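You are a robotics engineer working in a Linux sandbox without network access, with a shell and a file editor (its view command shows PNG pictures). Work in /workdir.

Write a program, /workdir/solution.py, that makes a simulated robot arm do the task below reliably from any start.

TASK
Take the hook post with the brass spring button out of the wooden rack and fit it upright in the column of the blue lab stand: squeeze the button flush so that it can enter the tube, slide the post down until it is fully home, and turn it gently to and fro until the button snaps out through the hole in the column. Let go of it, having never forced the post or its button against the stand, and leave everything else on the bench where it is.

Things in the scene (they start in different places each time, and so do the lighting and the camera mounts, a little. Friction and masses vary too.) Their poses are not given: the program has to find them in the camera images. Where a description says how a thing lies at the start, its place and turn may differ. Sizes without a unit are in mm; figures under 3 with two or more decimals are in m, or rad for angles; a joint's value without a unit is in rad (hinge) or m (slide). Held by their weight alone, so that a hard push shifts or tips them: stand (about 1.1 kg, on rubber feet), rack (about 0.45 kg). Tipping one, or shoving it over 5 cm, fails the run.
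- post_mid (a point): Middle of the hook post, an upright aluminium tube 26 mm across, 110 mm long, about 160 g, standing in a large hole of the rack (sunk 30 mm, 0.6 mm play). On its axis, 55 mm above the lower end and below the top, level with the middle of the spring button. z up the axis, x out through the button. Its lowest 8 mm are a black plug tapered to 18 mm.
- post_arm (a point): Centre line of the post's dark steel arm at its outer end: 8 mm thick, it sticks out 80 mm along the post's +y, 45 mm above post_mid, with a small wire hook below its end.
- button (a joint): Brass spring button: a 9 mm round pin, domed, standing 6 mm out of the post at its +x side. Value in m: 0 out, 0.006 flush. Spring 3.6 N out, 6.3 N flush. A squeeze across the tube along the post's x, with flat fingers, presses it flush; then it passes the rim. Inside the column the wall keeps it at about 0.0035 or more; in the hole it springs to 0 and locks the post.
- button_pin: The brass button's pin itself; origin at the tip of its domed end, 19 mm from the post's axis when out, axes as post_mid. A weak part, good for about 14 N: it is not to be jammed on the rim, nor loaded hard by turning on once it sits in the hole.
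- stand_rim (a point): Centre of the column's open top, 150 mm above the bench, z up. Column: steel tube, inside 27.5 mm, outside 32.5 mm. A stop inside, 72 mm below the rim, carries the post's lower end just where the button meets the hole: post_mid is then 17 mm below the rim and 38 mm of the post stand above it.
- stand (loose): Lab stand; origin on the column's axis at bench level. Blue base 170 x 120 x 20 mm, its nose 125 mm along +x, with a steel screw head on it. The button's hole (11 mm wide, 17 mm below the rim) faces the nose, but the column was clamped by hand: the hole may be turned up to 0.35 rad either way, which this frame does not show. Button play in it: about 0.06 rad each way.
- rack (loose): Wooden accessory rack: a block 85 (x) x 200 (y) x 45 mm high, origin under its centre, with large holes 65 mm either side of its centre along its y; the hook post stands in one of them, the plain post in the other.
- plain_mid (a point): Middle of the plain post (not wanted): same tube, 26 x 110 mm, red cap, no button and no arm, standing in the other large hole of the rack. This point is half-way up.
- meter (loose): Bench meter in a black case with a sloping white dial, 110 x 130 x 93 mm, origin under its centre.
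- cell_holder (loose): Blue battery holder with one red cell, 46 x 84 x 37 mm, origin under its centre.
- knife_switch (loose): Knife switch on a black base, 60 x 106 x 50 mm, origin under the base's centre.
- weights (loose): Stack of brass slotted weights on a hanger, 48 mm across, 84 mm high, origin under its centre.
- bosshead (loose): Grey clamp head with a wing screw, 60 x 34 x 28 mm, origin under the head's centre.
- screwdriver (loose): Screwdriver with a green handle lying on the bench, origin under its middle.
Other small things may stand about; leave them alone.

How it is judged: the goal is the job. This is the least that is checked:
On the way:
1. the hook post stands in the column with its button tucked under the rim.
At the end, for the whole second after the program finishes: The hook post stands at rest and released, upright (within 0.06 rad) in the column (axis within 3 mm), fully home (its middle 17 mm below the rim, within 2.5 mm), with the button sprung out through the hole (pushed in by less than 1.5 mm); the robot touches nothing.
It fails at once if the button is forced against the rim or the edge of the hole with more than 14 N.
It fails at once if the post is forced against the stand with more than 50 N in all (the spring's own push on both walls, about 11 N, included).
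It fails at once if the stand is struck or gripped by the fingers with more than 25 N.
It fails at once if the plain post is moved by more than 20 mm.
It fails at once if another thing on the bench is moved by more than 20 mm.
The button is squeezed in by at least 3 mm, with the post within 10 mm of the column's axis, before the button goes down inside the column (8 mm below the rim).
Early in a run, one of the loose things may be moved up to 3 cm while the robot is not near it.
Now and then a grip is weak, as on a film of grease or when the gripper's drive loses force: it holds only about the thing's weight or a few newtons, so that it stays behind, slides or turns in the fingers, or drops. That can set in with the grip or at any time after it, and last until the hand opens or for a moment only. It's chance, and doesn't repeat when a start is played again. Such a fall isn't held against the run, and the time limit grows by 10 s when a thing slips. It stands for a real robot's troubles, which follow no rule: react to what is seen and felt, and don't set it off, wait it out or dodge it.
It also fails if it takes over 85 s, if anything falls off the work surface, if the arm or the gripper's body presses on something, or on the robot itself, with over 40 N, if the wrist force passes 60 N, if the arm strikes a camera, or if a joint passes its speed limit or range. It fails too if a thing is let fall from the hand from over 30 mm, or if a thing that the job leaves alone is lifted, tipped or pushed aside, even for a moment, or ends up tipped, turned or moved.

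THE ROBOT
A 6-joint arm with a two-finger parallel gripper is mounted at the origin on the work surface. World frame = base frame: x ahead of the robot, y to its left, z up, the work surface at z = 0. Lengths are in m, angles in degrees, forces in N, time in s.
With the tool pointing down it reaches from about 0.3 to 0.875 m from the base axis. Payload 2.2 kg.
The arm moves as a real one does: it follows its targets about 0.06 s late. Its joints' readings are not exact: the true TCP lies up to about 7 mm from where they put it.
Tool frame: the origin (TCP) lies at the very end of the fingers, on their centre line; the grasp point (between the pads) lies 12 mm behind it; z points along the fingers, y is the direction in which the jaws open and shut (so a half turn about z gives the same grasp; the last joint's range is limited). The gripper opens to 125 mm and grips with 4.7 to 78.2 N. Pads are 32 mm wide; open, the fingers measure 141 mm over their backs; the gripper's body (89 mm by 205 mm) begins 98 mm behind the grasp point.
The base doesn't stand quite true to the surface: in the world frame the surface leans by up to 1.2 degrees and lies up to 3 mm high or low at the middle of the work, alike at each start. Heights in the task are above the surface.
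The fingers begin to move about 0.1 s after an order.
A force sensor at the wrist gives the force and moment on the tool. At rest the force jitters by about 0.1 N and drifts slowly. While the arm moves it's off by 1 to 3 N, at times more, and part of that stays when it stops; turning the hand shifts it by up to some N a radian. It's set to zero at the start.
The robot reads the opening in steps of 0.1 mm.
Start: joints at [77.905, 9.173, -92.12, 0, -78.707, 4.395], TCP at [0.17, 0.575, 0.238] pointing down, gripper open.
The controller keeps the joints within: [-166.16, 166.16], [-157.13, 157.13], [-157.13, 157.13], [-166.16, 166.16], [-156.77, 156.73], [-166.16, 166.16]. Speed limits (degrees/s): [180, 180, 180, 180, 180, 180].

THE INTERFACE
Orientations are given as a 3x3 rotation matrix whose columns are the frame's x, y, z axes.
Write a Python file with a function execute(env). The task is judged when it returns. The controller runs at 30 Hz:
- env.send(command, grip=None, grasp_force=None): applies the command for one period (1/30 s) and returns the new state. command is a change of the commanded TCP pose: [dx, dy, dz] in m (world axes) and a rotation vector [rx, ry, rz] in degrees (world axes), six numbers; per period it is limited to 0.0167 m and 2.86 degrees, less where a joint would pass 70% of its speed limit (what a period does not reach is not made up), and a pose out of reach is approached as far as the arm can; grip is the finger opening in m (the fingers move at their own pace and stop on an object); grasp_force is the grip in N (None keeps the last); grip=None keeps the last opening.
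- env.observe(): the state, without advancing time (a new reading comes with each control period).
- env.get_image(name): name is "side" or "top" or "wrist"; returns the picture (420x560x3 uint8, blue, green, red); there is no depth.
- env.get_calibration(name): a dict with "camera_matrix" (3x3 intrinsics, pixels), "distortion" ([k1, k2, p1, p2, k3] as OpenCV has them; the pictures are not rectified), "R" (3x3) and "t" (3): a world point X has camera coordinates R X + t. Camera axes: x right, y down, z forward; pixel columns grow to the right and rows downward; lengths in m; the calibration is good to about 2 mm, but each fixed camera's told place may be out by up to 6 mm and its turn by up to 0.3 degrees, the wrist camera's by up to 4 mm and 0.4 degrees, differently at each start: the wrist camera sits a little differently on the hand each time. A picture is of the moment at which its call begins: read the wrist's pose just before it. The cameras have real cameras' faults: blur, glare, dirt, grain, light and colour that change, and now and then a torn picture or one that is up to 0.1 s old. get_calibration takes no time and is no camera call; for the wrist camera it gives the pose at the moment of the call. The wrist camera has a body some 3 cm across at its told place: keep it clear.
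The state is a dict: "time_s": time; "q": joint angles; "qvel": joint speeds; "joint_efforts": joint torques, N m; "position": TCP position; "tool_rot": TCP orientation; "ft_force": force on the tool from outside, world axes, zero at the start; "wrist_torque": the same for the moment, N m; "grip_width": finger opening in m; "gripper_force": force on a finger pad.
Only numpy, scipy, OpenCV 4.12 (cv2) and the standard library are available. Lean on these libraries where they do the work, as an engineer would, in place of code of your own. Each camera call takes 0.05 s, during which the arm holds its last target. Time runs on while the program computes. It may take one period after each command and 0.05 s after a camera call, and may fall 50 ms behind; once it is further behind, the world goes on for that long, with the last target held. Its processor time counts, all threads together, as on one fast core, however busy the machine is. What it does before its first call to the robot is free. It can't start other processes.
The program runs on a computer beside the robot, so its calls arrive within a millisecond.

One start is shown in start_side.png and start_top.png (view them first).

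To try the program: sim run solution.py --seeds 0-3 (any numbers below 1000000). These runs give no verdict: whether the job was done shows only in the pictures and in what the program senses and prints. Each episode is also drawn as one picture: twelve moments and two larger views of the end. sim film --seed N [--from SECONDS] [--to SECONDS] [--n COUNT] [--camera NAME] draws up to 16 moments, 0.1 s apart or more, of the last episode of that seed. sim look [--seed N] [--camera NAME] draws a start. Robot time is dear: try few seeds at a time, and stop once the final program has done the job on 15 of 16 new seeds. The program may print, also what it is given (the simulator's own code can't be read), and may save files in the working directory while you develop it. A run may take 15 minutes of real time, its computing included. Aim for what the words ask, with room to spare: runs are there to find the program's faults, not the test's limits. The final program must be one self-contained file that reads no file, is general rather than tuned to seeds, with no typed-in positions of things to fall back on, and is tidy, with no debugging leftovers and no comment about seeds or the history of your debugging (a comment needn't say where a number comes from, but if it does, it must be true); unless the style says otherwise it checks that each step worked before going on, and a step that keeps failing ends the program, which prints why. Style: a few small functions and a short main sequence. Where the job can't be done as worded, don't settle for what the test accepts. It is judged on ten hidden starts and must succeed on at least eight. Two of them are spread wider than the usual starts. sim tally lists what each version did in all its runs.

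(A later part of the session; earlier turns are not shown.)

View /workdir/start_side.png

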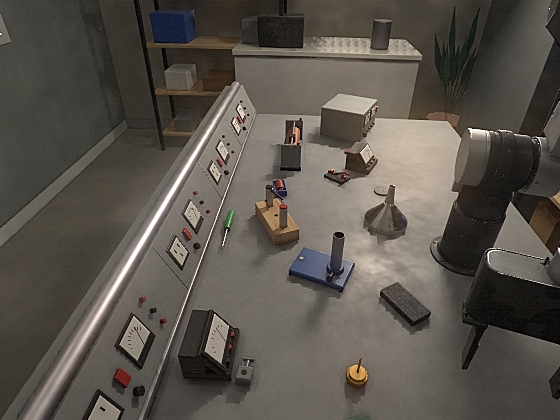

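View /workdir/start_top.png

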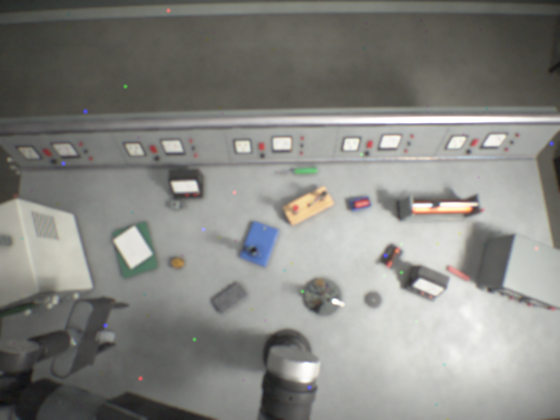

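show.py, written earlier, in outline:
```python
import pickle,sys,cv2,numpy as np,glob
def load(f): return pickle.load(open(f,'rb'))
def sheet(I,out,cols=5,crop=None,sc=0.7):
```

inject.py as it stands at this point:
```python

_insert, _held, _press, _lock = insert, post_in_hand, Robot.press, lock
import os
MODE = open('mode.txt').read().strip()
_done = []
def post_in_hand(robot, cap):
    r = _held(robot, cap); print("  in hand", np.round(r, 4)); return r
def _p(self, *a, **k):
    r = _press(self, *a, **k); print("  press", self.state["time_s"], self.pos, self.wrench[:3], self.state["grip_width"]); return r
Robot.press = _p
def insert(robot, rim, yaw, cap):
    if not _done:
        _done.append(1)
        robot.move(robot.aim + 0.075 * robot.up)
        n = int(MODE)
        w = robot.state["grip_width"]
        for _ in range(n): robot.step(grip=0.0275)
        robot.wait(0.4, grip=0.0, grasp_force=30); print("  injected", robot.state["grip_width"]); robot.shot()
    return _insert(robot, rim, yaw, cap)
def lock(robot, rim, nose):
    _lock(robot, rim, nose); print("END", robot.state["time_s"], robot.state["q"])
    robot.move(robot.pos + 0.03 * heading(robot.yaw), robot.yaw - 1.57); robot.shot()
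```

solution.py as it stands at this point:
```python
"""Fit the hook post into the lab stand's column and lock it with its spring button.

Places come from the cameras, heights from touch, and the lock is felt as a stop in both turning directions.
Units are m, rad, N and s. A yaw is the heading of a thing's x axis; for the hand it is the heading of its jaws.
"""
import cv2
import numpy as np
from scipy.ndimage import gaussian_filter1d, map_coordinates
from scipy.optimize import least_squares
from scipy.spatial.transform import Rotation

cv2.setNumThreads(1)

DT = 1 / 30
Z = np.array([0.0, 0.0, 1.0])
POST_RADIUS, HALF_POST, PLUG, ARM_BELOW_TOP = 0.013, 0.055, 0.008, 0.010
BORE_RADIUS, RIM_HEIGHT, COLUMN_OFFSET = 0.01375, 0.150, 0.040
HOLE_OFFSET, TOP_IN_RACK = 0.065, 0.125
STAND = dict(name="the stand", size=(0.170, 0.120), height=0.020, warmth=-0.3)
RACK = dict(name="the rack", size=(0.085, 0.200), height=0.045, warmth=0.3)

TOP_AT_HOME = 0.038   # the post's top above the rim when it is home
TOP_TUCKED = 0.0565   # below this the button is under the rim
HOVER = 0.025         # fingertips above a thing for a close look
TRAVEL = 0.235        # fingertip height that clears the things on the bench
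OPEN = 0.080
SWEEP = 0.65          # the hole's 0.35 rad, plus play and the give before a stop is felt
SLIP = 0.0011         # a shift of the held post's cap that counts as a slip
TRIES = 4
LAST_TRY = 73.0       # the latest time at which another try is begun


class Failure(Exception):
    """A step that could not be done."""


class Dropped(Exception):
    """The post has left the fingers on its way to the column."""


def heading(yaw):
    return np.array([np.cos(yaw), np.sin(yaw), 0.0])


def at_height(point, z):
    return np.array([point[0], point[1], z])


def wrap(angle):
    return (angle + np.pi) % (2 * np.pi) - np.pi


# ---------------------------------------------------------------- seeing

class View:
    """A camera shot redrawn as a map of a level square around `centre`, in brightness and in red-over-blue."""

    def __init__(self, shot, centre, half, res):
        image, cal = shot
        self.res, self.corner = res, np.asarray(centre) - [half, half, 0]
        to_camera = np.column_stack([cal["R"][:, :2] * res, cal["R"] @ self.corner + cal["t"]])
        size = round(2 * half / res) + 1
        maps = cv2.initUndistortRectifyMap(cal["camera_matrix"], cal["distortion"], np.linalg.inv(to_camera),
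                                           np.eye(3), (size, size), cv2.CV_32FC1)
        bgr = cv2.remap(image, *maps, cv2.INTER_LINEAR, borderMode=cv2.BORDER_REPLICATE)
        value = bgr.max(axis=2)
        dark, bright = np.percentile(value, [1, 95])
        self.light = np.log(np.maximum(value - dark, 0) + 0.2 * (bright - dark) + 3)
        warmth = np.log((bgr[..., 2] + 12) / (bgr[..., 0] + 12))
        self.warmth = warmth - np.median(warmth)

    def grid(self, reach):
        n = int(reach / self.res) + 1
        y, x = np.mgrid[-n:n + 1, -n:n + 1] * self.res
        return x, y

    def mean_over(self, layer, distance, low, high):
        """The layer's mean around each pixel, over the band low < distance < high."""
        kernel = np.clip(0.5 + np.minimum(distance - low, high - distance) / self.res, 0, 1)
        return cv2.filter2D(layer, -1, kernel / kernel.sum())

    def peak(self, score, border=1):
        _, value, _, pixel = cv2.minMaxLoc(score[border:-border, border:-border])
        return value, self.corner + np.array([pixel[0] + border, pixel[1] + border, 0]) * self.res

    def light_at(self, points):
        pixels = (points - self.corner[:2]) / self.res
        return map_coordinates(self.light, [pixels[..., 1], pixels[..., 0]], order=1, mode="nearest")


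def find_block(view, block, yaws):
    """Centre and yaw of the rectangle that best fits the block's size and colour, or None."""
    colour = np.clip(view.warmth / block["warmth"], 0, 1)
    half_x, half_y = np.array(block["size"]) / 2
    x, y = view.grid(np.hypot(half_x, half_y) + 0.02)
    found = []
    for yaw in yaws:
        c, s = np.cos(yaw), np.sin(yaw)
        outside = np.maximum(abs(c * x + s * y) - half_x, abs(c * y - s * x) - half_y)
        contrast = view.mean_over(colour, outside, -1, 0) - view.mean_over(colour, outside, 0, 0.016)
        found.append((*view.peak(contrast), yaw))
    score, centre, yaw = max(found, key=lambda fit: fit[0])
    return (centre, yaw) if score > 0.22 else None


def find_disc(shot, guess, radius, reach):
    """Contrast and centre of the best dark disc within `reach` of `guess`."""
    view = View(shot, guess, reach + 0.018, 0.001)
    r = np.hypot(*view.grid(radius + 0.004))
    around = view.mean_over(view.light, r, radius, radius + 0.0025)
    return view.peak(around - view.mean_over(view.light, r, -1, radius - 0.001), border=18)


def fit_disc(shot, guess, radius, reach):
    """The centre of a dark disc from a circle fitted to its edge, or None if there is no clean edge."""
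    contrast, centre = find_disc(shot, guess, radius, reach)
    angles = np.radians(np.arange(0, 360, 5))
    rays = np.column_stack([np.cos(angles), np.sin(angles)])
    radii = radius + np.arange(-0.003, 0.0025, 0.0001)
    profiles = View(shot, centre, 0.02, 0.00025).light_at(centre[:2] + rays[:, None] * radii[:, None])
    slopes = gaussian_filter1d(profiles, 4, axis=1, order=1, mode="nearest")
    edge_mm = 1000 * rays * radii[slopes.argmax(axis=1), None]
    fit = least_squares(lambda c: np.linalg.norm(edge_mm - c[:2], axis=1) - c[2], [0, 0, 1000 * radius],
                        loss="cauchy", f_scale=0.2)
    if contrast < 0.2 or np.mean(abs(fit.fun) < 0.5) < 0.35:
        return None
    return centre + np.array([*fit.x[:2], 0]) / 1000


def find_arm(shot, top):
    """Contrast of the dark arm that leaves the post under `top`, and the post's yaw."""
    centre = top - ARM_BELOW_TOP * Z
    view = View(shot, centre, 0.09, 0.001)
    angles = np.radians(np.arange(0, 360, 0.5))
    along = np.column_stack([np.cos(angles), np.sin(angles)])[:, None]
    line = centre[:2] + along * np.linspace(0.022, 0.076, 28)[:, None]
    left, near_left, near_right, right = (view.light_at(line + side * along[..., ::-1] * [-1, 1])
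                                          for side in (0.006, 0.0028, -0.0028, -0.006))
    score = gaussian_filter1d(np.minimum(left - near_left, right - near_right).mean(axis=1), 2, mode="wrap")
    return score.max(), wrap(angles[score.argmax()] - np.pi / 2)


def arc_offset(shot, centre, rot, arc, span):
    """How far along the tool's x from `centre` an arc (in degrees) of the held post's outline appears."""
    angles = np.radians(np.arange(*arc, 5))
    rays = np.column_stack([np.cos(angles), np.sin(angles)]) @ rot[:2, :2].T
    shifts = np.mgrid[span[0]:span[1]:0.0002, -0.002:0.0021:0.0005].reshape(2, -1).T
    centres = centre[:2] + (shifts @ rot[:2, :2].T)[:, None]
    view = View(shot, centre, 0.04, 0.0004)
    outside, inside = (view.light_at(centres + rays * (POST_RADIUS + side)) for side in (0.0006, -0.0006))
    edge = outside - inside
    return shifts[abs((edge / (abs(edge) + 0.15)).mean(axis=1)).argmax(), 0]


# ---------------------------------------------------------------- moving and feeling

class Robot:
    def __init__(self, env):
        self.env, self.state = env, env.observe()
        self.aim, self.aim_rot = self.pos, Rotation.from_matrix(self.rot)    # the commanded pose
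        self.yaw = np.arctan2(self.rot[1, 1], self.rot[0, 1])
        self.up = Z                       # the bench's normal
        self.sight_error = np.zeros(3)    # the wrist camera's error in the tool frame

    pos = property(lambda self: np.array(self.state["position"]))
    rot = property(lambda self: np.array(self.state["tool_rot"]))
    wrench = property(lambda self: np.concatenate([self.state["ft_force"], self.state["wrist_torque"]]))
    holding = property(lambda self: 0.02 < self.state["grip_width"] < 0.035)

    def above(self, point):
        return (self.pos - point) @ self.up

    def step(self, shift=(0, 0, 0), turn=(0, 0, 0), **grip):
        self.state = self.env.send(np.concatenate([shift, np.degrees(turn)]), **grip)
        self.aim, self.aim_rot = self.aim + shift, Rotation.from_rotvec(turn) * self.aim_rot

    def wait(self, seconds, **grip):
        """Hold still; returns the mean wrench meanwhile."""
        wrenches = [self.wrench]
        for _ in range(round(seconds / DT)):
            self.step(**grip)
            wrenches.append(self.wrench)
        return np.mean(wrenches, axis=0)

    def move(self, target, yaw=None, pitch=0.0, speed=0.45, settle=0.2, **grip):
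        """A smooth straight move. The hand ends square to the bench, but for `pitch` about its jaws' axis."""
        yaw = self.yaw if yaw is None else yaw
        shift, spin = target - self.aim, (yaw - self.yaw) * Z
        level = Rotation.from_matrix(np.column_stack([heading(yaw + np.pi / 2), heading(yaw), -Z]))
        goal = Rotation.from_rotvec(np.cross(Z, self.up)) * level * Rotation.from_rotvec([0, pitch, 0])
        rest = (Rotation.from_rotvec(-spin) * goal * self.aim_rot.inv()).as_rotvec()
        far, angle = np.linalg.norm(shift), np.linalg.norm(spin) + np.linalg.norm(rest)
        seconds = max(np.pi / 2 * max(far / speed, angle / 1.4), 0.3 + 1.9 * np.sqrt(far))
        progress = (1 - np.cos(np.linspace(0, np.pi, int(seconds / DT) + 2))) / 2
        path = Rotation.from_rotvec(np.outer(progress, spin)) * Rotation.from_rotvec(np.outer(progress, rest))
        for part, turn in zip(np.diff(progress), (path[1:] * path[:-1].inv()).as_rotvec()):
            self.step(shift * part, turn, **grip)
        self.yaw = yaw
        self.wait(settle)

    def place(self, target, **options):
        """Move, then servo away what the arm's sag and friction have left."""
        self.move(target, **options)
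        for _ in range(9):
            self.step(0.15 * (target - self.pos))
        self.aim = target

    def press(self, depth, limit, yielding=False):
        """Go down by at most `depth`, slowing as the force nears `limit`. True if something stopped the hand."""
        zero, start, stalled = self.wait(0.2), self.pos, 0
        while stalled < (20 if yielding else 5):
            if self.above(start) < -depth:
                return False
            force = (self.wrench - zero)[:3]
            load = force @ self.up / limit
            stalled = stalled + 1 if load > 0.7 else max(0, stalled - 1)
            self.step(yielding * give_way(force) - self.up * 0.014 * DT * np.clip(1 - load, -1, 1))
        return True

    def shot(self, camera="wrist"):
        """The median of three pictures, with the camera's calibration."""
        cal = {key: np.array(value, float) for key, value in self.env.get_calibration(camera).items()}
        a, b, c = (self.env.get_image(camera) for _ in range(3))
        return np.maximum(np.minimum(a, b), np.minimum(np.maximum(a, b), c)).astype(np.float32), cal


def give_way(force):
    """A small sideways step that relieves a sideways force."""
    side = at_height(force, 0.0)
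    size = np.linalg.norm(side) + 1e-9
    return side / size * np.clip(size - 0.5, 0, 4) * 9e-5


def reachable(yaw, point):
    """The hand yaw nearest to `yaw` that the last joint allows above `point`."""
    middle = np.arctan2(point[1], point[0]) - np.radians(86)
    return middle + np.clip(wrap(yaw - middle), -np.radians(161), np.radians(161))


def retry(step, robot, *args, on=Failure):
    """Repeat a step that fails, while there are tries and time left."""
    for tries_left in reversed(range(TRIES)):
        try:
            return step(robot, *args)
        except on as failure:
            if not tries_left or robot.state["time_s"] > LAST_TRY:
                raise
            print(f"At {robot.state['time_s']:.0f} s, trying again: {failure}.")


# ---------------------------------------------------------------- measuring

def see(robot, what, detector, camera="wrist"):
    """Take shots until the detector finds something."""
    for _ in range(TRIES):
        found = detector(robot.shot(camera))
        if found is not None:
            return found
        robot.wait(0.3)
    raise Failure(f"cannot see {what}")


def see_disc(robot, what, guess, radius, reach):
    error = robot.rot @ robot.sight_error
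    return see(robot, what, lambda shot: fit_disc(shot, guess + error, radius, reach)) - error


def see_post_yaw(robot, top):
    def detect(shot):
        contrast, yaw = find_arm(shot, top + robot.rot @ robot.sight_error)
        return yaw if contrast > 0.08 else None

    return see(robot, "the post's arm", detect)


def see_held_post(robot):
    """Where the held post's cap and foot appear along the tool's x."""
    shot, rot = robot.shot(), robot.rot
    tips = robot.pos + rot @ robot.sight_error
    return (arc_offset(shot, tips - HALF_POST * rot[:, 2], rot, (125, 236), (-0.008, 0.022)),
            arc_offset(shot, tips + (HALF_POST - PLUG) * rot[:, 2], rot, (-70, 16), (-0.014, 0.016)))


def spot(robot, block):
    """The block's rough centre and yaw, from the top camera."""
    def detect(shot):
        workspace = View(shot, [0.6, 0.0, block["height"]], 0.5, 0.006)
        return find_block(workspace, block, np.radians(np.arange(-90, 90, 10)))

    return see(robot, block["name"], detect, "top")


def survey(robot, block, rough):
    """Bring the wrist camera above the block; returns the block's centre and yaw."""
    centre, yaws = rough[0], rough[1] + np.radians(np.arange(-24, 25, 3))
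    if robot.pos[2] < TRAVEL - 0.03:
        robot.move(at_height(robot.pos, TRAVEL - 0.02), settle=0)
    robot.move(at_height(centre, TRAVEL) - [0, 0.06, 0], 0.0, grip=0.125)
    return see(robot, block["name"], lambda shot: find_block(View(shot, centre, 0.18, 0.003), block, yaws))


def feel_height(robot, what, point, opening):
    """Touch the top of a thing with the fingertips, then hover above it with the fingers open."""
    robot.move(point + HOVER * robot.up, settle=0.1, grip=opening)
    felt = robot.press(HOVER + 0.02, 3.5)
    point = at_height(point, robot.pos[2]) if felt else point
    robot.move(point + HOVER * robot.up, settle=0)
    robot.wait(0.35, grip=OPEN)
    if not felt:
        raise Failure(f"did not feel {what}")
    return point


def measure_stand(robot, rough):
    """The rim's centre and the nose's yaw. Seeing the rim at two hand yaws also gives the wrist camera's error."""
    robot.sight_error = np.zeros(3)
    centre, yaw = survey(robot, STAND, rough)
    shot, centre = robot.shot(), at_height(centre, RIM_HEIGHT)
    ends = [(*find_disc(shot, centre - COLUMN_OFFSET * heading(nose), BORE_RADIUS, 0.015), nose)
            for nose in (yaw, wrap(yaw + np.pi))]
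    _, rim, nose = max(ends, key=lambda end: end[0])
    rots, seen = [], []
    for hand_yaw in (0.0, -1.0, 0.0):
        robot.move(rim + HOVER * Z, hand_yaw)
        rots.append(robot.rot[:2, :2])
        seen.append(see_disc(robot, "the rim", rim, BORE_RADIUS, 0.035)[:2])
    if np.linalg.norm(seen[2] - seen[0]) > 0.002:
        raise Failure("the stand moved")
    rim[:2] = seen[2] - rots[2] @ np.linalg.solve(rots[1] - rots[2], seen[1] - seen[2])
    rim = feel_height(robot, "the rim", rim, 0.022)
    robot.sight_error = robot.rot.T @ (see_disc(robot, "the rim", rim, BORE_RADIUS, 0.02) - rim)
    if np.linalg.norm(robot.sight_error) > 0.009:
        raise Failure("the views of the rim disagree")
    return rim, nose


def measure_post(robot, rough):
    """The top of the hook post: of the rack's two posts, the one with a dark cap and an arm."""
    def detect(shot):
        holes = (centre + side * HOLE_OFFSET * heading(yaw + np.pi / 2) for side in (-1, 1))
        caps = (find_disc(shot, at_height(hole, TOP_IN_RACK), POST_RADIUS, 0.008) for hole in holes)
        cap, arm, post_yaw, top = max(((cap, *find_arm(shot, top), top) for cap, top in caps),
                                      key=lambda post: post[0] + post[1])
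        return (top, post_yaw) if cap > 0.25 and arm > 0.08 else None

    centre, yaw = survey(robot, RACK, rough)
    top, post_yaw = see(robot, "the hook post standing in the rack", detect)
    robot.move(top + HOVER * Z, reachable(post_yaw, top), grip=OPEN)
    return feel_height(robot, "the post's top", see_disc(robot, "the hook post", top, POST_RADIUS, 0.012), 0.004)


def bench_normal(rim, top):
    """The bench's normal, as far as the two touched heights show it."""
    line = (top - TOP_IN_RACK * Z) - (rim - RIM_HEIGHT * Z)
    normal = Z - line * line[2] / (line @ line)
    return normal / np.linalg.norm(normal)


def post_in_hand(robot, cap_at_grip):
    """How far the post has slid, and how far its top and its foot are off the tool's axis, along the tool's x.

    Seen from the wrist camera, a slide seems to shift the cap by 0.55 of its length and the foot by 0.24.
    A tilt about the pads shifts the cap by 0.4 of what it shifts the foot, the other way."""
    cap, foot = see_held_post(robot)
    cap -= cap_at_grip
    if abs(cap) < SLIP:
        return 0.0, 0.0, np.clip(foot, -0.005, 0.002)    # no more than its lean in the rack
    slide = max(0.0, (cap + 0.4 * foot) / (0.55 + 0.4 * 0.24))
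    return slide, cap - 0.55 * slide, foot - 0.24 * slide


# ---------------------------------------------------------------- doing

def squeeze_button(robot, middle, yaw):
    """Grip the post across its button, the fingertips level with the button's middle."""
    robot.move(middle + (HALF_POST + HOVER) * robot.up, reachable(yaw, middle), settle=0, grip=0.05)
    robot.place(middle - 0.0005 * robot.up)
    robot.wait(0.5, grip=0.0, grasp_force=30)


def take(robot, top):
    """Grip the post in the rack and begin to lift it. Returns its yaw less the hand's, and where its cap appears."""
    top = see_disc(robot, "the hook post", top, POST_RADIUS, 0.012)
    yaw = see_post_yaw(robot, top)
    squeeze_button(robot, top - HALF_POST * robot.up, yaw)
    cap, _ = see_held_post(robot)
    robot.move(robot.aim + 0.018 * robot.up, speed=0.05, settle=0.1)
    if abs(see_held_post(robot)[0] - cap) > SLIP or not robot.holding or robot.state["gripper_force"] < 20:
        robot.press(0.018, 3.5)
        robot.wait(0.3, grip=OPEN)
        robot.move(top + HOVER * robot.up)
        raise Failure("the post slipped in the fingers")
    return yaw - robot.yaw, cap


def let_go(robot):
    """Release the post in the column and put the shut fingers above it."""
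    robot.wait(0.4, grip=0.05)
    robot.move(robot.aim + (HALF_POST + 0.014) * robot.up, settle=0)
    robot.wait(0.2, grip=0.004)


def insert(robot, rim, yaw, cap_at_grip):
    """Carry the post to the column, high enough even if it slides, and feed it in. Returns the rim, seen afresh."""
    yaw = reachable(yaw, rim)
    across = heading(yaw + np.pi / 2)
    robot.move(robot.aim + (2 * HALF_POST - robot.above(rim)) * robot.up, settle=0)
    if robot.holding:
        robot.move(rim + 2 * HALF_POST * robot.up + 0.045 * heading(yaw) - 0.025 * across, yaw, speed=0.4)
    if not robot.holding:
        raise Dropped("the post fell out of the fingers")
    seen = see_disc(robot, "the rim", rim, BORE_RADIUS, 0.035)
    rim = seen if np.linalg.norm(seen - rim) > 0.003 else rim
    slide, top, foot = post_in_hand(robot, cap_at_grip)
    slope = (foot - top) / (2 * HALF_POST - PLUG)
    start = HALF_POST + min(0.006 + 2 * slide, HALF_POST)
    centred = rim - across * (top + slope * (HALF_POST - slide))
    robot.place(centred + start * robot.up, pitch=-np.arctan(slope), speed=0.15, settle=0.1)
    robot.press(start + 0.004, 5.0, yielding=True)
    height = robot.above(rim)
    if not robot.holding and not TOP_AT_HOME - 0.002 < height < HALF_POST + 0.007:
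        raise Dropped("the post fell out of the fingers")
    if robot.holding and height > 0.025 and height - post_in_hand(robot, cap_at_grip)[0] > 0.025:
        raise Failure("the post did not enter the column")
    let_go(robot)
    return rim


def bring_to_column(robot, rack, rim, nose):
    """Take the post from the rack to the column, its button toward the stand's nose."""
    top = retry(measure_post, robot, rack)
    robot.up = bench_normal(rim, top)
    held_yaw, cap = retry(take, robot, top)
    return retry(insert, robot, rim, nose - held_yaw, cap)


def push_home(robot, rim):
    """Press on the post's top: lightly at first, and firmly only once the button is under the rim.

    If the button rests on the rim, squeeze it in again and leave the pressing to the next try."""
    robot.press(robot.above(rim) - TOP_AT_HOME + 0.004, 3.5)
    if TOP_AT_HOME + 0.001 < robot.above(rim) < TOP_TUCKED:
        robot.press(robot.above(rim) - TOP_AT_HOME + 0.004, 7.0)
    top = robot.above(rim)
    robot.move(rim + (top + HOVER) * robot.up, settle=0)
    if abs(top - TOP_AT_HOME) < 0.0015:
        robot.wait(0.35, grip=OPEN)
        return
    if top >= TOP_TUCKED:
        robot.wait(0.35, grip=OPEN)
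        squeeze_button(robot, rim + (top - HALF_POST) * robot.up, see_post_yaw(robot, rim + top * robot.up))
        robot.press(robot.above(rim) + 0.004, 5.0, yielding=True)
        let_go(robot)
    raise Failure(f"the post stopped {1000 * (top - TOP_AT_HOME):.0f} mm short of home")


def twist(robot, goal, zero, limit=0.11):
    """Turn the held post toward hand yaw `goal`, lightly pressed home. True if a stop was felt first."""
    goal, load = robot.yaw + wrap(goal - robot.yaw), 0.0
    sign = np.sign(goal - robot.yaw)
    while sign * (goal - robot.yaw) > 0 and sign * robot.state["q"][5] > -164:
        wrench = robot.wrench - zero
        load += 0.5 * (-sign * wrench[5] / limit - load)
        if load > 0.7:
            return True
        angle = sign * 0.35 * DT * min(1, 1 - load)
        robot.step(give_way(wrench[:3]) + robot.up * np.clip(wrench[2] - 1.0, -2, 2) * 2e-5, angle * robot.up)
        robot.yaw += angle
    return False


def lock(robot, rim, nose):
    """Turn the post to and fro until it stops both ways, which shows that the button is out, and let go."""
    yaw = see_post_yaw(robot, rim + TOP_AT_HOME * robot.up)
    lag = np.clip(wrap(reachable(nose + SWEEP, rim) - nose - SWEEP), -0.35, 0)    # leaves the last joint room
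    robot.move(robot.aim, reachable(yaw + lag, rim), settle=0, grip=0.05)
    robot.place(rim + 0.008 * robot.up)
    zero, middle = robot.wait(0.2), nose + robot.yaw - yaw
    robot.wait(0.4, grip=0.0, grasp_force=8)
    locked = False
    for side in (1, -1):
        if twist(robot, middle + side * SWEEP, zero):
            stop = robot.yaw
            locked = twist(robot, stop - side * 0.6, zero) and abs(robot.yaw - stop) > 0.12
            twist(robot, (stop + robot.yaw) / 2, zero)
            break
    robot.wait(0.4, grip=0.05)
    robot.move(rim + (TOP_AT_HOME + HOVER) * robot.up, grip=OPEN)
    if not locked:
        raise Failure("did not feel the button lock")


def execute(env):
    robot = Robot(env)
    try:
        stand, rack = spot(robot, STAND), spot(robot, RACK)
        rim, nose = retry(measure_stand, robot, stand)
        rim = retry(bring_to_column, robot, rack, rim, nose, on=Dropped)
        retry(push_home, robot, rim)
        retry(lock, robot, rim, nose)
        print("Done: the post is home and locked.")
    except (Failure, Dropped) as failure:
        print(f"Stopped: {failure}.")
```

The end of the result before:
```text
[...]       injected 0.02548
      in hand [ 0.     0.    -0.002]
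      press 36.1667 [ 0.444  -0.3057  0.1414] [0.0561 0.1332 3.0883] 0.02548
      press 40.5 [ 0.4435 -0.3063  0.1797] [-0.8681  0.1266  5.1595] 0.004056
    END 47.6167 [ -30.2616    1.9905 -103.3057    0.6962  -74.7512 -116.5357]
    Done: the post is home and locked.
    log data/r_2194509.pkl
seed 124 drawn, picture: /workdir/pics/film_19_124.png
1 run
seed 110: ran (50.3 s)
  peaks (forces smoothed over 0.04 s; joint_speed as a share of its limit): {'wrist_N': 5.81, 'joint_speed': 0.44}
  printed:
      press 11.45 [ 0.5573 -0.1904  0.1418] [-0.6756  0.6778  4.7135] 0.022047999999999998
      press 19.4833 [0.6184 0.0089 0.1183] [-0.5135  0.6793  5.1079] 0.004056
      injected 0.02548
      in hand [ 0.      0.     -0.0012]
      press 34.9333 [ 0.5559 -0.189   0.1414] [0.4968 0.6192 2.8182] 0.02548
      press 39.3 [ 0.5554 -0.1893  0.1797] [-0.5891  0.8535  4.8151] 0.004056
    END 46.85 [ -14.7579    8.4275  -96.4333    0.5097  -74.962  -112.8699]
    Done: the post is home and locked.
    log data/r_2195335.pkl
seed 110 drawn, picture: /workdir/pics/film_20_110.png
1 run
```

```bash
cd /workdir; python3 - <<'E'
s=open('inject.py').read()
a=s.index("        n = int(MODE)"); b=s.index("    return _insert(")
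s=s[:a]+'''        for n in range(int(MODE), 9):
            for _ in range(n): robot.step(grip=0.0272)
            robot.wait(0.4, grip=0.0, grasp_force=30); d = see_held_post(robot)[0] - cap; print("  injected", n, robot.state["grip_width"], d)
            if abs(d) > 0.002 or not robot.holding: break
'''+s[b:]
open('inject.py','w').write(s)
E
cat solution.py inject.py logwrap.py > dev.py; echo 4 > mode.txt; sim run dev.py --seeds 132
```

```text
seed 132: ran (60.07 s)
  peaks (forces smoothed over 0.04 s; joint_speed as a share of its limit): {'wrist_N': 5.92, 'joint_speed': 0.44}
  printed:
      press 11.1167 [ 0.4713 -0.0977  0.1447] [-1.075   0.3648  5.9181] 0.022047999999999998
      press 19.1833 [0.522  0.3308 0.1244] [-0.6225 -0.3658  4.852 ] 0.003952
      press 25.4167 [0.5202 0.3315 0.071 ] [-0.66   -0.4558  2.9359] 0.02548
    At 27 s, trying again: the post slipped in the fingers.
      injected 4 0.02548 0.00019999999999999966
      injected 5 0.02548 0.00019999999999999966
      injected 6 0.02548 0.00019999999999999966
      injected 7 0.02548 0.00019999999999999966
      injected 8 0.02548 0.00019999999999999966
      in hand [0.     0.     0.0004]
      press 44.8 [ 0.4701 -0.0977  0.1442] [0.264  0.0103 3.4561] 0.02548
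      press 49.1333 [ 0.4697 -0.0981  0.1825] [-0.7107  0.2788  5.3642] 0.004056
    END 56.6167 [  -6.8203   -6.9332 -111.6052    0.7035  -75.1522 -106.2273]
    Done: the post is home and locked.
    log data/r_2196498.pkl
seed 132 drawn, picture: /workdir/pics/film_21_132.png
1 run
```

```bash
cd /workdir; python3 -c "
from show import *
S,I=load('data/r_2196498.pkl'); sheet([x for x in I[::3] if 19<x[1]['time_s']<32][:10],'a.png',crop=(150,345,190,450))
np.set_printoptions(precision=2,suppress=True)
for s in S[::3]:
    if 22.5<s['time_s']<25.6: print(round(s['time_s'],2),round(s['position'][2]*1000,1),s['ft_force'],round(s['grip_width']*1000,2),round(s['gripper_force'],1))
"; sed -i 's/grip=0.0272/grip=0.033/' inject.py; cat solution.py inject.py logwrap.py > dev.py; echo 2 > mode.txt; sim run dev.py --seeds 138
```

View /workdir/a.png

```text
22.58 69.1 [-0.49 -0.82  2.47] 25.48 29.8
22.68 69.0 [-0.05 -0.04  1.11] 25.79 10.4
22.93 69.0 [ 0.12 -0.32  0.83] 25.79 10.0
23.03 70.1 [ 0.24  0.33 -0.39] 25.79 10.0
23.13 73.9 [ 0.28  0.3  -2.57] 25.48 30.1
23.23 79.7 [-0.54  0.22 -1.99] 25.48 30.1
23.33 84.8 [-0.13 -0.42 -0.96] 25.48 30.1
23.43 86.9 [-0.38 -0.7  -1.67] 25.48 30.1
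23.68 86.8 [-0.04 -0.62 -1.68] 25.48 30.1
23.78 86.9 [-0.19 -0.53 -1.83] 25.48 30.1
23.88 87.0 [-0.36 -0.83 -1.87] 25.48 30.1
23.98 86.7 [-0.37 -0.85 -1.06] 25.48 30.1
24.08 85.3 [-0.79 -1.02 -1.65] 25.48 30.1
24.18 84.4 [-0.47 -0.44 -1.36] 25.48 30.1
24.28 83.1 [-0.19 -0.58 -1.41] 25.48 30.1
24.38 81.5 [-0.37 -0.29 -1.56] 25.48 30.1
24.48 80.0 [ 0.02 -0.25 -1.29] 25.48 30.1
24.58 78.5 [ 0.25 -0.16 -1.32] 25.48 30.1
24.68 77.2 [ 0.13 -0.07 -1.31] 25.48 30.1
24.78 76.0 [ 0.12 -0.24 -1.23] 25.48 30.1
24.88 74.7 [ 0.   -0.19 -1.29] 25.48 30.1
24.98 73.5 [ 0.03 -0.15 -1.28] 25.48 30.1
25.08 72.2 [ 0.19 -0.24 -1.37] 25.48 30.1
25.18 71.0 [-0.39  0.25  2.16] 25.48 30.1
25.28 71.0 [-0.56 -0.57  2.98] 25.48 30.1
25.38 71.0 [-0.66 -0.47  2.88] 25.48 30.1
25.48 71.0 [-0.64 -0.47  2.94] 25.48 30.1
25.58 71.2 [1.29 0.21 1.23] 34.84 0.0
seed 138: ran (62.08 s)
  peaks (forces smoothed over 0.04 s; joint_speed as a share of its limit): {'wrist_N': 6.38, 'joint_speed': 0.44}
  printed:
      press 10.3167 [0.5805 0.27   0.1481] [-0.9875 -0.2314  4.116 ] 0.022047999999999998
      press 19.5833 [ 0.6026 -0.1536  0.1161] [-0.4026  0.1582  4.7318] 0.004056
      injected 2 0.02548 0.0005999999999999998
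      injected 3 0.025376 0.0144
      in hand [ 0.0242  0.0009 -0.0022]
      press 37.65 [0.5795 0.2697 0.175 ] [ 0.0919 -0.2477  3.2316] 0.025376
      in hand [ 0.0201  0.0034 -0.0084]
      press 42.4667 [0.579  0.2691 0.2062] [-0.7248 -0.4159  4.1217] 0.003952
      press 47.05 [0.5794 0.2703 0.1477] [ 0.4258 -0.1573  3.3136] 0.02548
    At 48 s, trying again: the post stopped 20 mm short of home.
      press 51.45 [0.5792 0.2694 0.1859] [-0.4956 -0.3412  4.7796] 0.004056
    END 58.6333 [ 28.5327  14.9123 -88.2472   0.8284 -76.2591 -69.195 ]
    Done: the post is home and locked.
    log data/r_2197459.pkl
seed 138 drawn, picture: /workdir/pics/film_22_138.png
1 run
```

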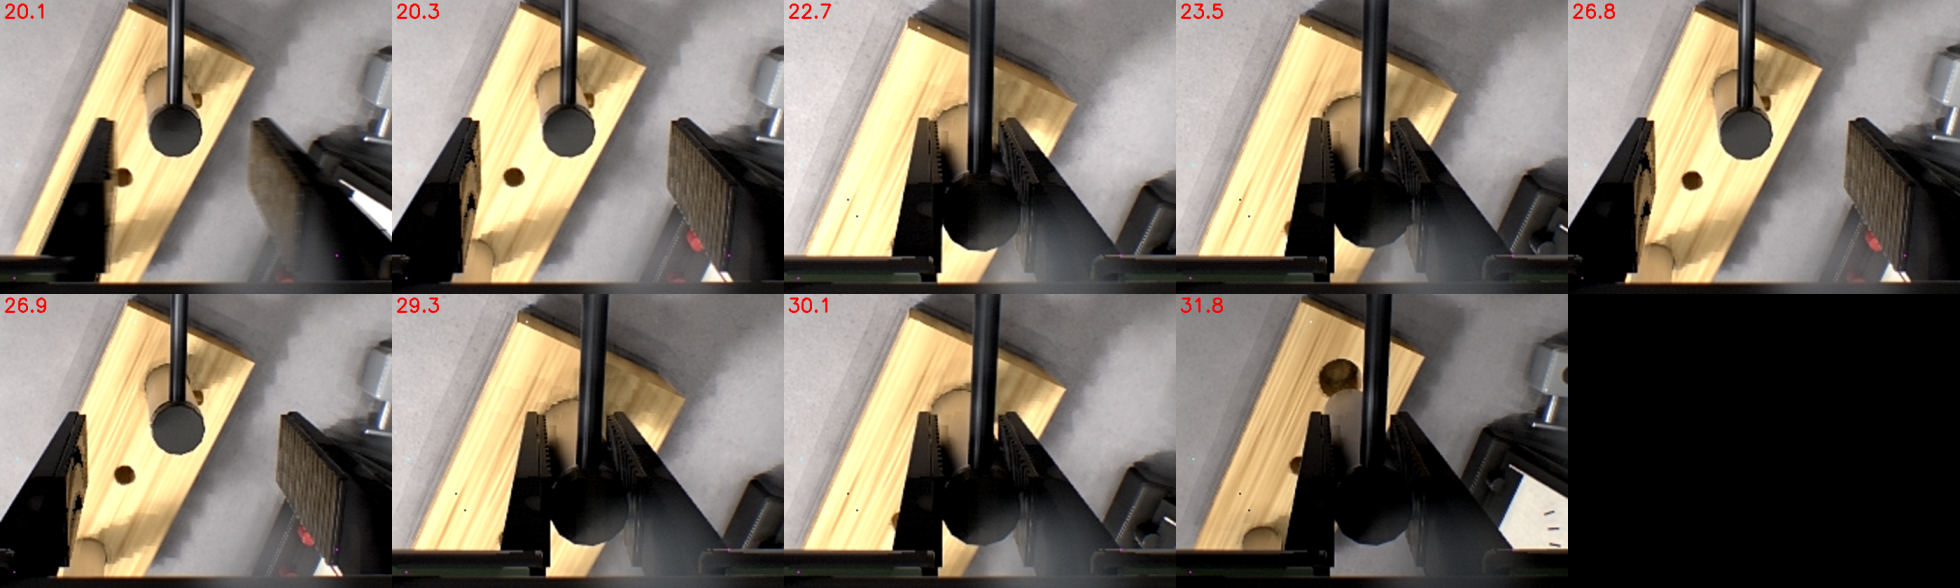

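```bash
cd /workdir; python3 -c "
from show import *
for f in sorted(glob.glob('data/r_*'))[5:]:
    S,I=load(f); out=[]; i=1
    while i<len(S):
        c=S[i]['cmd']
        if not S[i-1]['cmd'].any() and 0.0003<-c[2]<0.00048 and not c[3:].any():
            z=np.mean([s['ft_force'][2] for s in S[i-7:i]]); j=i
            while j<len(S) and abs(S[j]['cmd'][2])<0.00048 and not S[j]['cmd'][3:].any() and S[j]['cmd'].any(): j+=1
            if j-i>30 and S[i]['time_s']<22:
                out.append((round(float(max(abs(s['ft_force'][2]-z) for s in S[i:j-16])),1), round(float(S[j-2]['gripper_force']),1)))
            i=j
        i+=1
    print(f,out)
"
```

```text
data/r_2185419.pkl [(0.4, 2.3), (0.5, 2.3)]
data/r_2185458.pkl [(0.4, 2.4), (0.4, 2.4)]
data/r_2186035.pkl [(0.5, 2.7), (0.7, 2.1)]
data/r_2186094.pkl [(0.4, 2.7), (0.5, 2.5)]
data/r_2186368.pkl [(0.5, 2.4), (0.4, 2.4)]
data/r_2186436.pkl [(0.5, 2.3), (0.4, 2.3)]
data/r_2188308.pkl [(0.5, 2.9), (0.6, 2.1)]
data/r_2188317.pkl [(0.4, 2.9), (0.5, 2.1)]
data/r_2189158.pkl [(0.5, 2.4), (0.4, 2.3)]
data/r_2189216.pkl [(0.5, 2.9), (0.4, 2.0)]
data/r_2189227.pkl [(0.4, 3.0), (0.5, 3.3)]
data/r_2189833.pkl [(0.6, 2.6), (0.5, 2.2)]
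data/r_2194509.pkl [(0.5, 2.9), (0.4, 1.9)]
data/r_2195335.pkl [(0.5, 2.3), (0.4, 2.5)]
data/r_2196498.pkl [(0.5, 3.0), (0.4, 1.9)]
data/r_2197459.pkl [(0.6, 1.9), (0.5, 2.0)]
```

```bash
cd /workdir; python3 - <<'E'
s=open('solution.py').read()
def rep(a,b):
    global s
    assert s.count(a)==1,a
    s=s.replace(a,b)
rep('felt = robot.press(HOVER + 0.02, 3.5)\n','felt = robot.press(HOVER + 0.02, 3.5) and robot.state["gripper_force"] > 0.5\n')
rep('''def reachable(yaw, point):
    """The hand yaw nearest to `yaw` that the last joint allows above `point`."""
    middle = np.arctan2(point[1], point[0]) - np.radians(86)
    return middle + np.clip(wrap(yaw - middle), -np.radians(161), np.radians(161))
''','''def neutral_yaw(point):
    """The hand's yaw above `point` with the last joint at zero."""
    return np.arctan2(point[1], point[0]) - np.radians(86)


def reachable(yaw, point):
    """The hand yaw nearest to `yaw` that the last joint allows above `point`."""
    return neutral_yaw(point) + np.clip(wrap(yaw - neutral_yaw(point)), -YAW_REACH, YAW_REACH)
''')
rep('np.clip(wrap(reachable(nose + SWEEP, rim) - nose - SWEEP), -0.35, 0)','np.clip(neutral_yaw(rim) + YAW_REACH - nose - SWEEP, -0.35, 0)')
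rep('TRIES = 4\n','YAW_REACH = 2.78      # how far the last joint is taken either way\nTRIES = 4\n')
rep('''    goal, load = robot.yaw + wrap(goal - robot.yaw), 0.0
    sign = np.sign(goal - robot.yaw)
''','''    sign, load = np.sign(goal - robot.yaw), 0.0
''')
rep('zero, middle = robot.wait(0.2), nose + robot.yaw - yaw','zero, middle = robot.wait(0.2), robot.yaw + wrap(nose - yaw)')
open('solution.py','w').write(s)
E
awk 'length>120' solution.py; sim run solution.py --seeds 200-203
```

```text
seed 200: ran (45.93 s)
  peaks (forces smoothed over 0.04 s; joint_speed as a share of its limit): {'wrist_N': 5.55, 'joint_speed': 0.44}
  printed:
    Done: the post is home and locked.
seed 201: ran (46.97 s)
  peaks (forces smoothed over 0.04 s; joint_speed as a share of its limit): {'wrist_N': 5.86, 'joint_speed': 0.44}
  printed:
    Done: the post is home and locked.
seed 202: ran (46.2 s)
  peaks (forces smoothed over 0.04 s; joint_speed as a share of its limit): {'wrist_N': 6.11, 'joint_speed': 0.44}
  printed:
    Done: the post is home and locked.
seed 203: ran (45.43 s)
  peaks (forces smoothed over 0.04 s; joint_speed as a share of its limit): {'wrist_N': 5.88, 'joint_speed': 0.54}
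  printed:
    Done: the post is home and locked.
seed 200 drawn, picture: /workdir/pics/film_26_200.png
seed 201 drawn, picture: /workdir/pics/film_26_201.png
seed 202 drawn, picture: /workdir/pics/film_26_202.png
seed 203 drawn, picture: /workdir/pics/film_26_203.png
4 run
```

View /workdir/pics/film_26_203.png

```bash
cd /workdir; sim run solution.py --seeds 204-207
```

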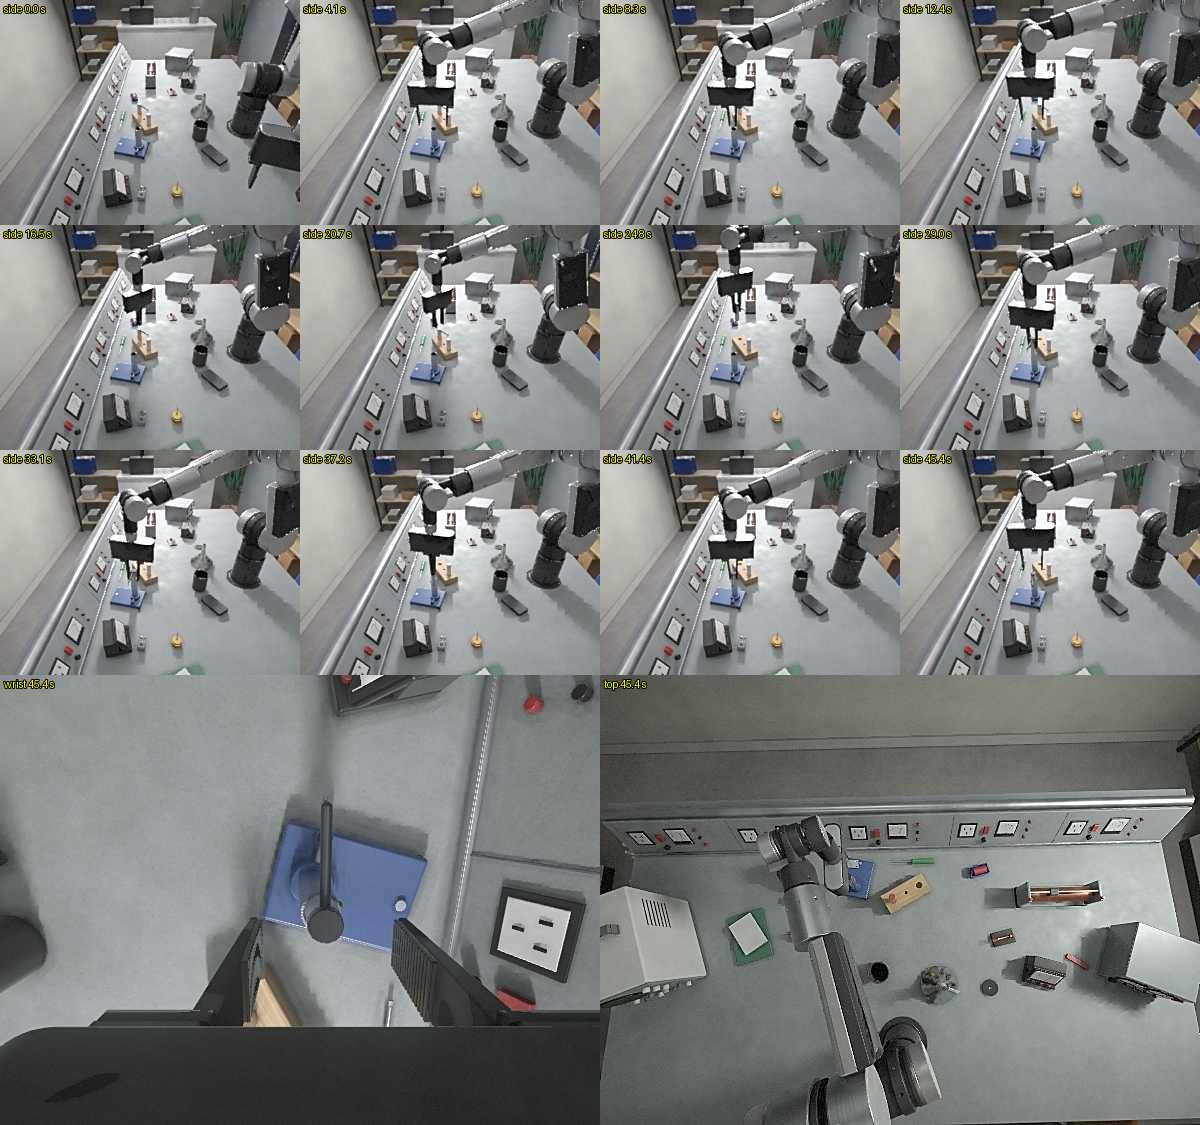

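```text
seed 204: ran (45.27 s)
  peaks (forces smoothed over 0.04 s; joint_speed as a share of its limit): {'wrist_N': 5.91, 'joint_speed': 0.44}
  printed:
    Done: the post is home and locked.
seed 205: ran (47.37 s)
  peaks (forces smoothed over 0.04 s; joint_speed as a share of its limit): {'wrist_N': 5.66, 'joint_speed': 0.44}
  printed:
    Done: the post is home and locked.
seed 206: ran (45.97 s)
  peaks (forces smoothed over 0.04 s; joint_speed as a share of its limit): {'wrist_N': 6.22, 'joint_speed': 0.44}
  printed:
    Done: the post is home and locked.
seed 207: ran (52.17 s)
  peaks (forces smoothed over 0.04 s; joint_speed as a share of its limit): {'wrist_N': 5.45, 'joint_speed': 0.44}
  printed:
    Done: the post is home and locked.
seed 204 drawn, picture: /workdir/pics/film_30_204.png
seed 205 drawn, picture: /workdir/pics/film_30_205.png
seed 206 drawn, picture: /workdir/pics/film_30_206.png
seed 207 drawn, picture: /workdir/pics/film_30_207.png
4 run
```

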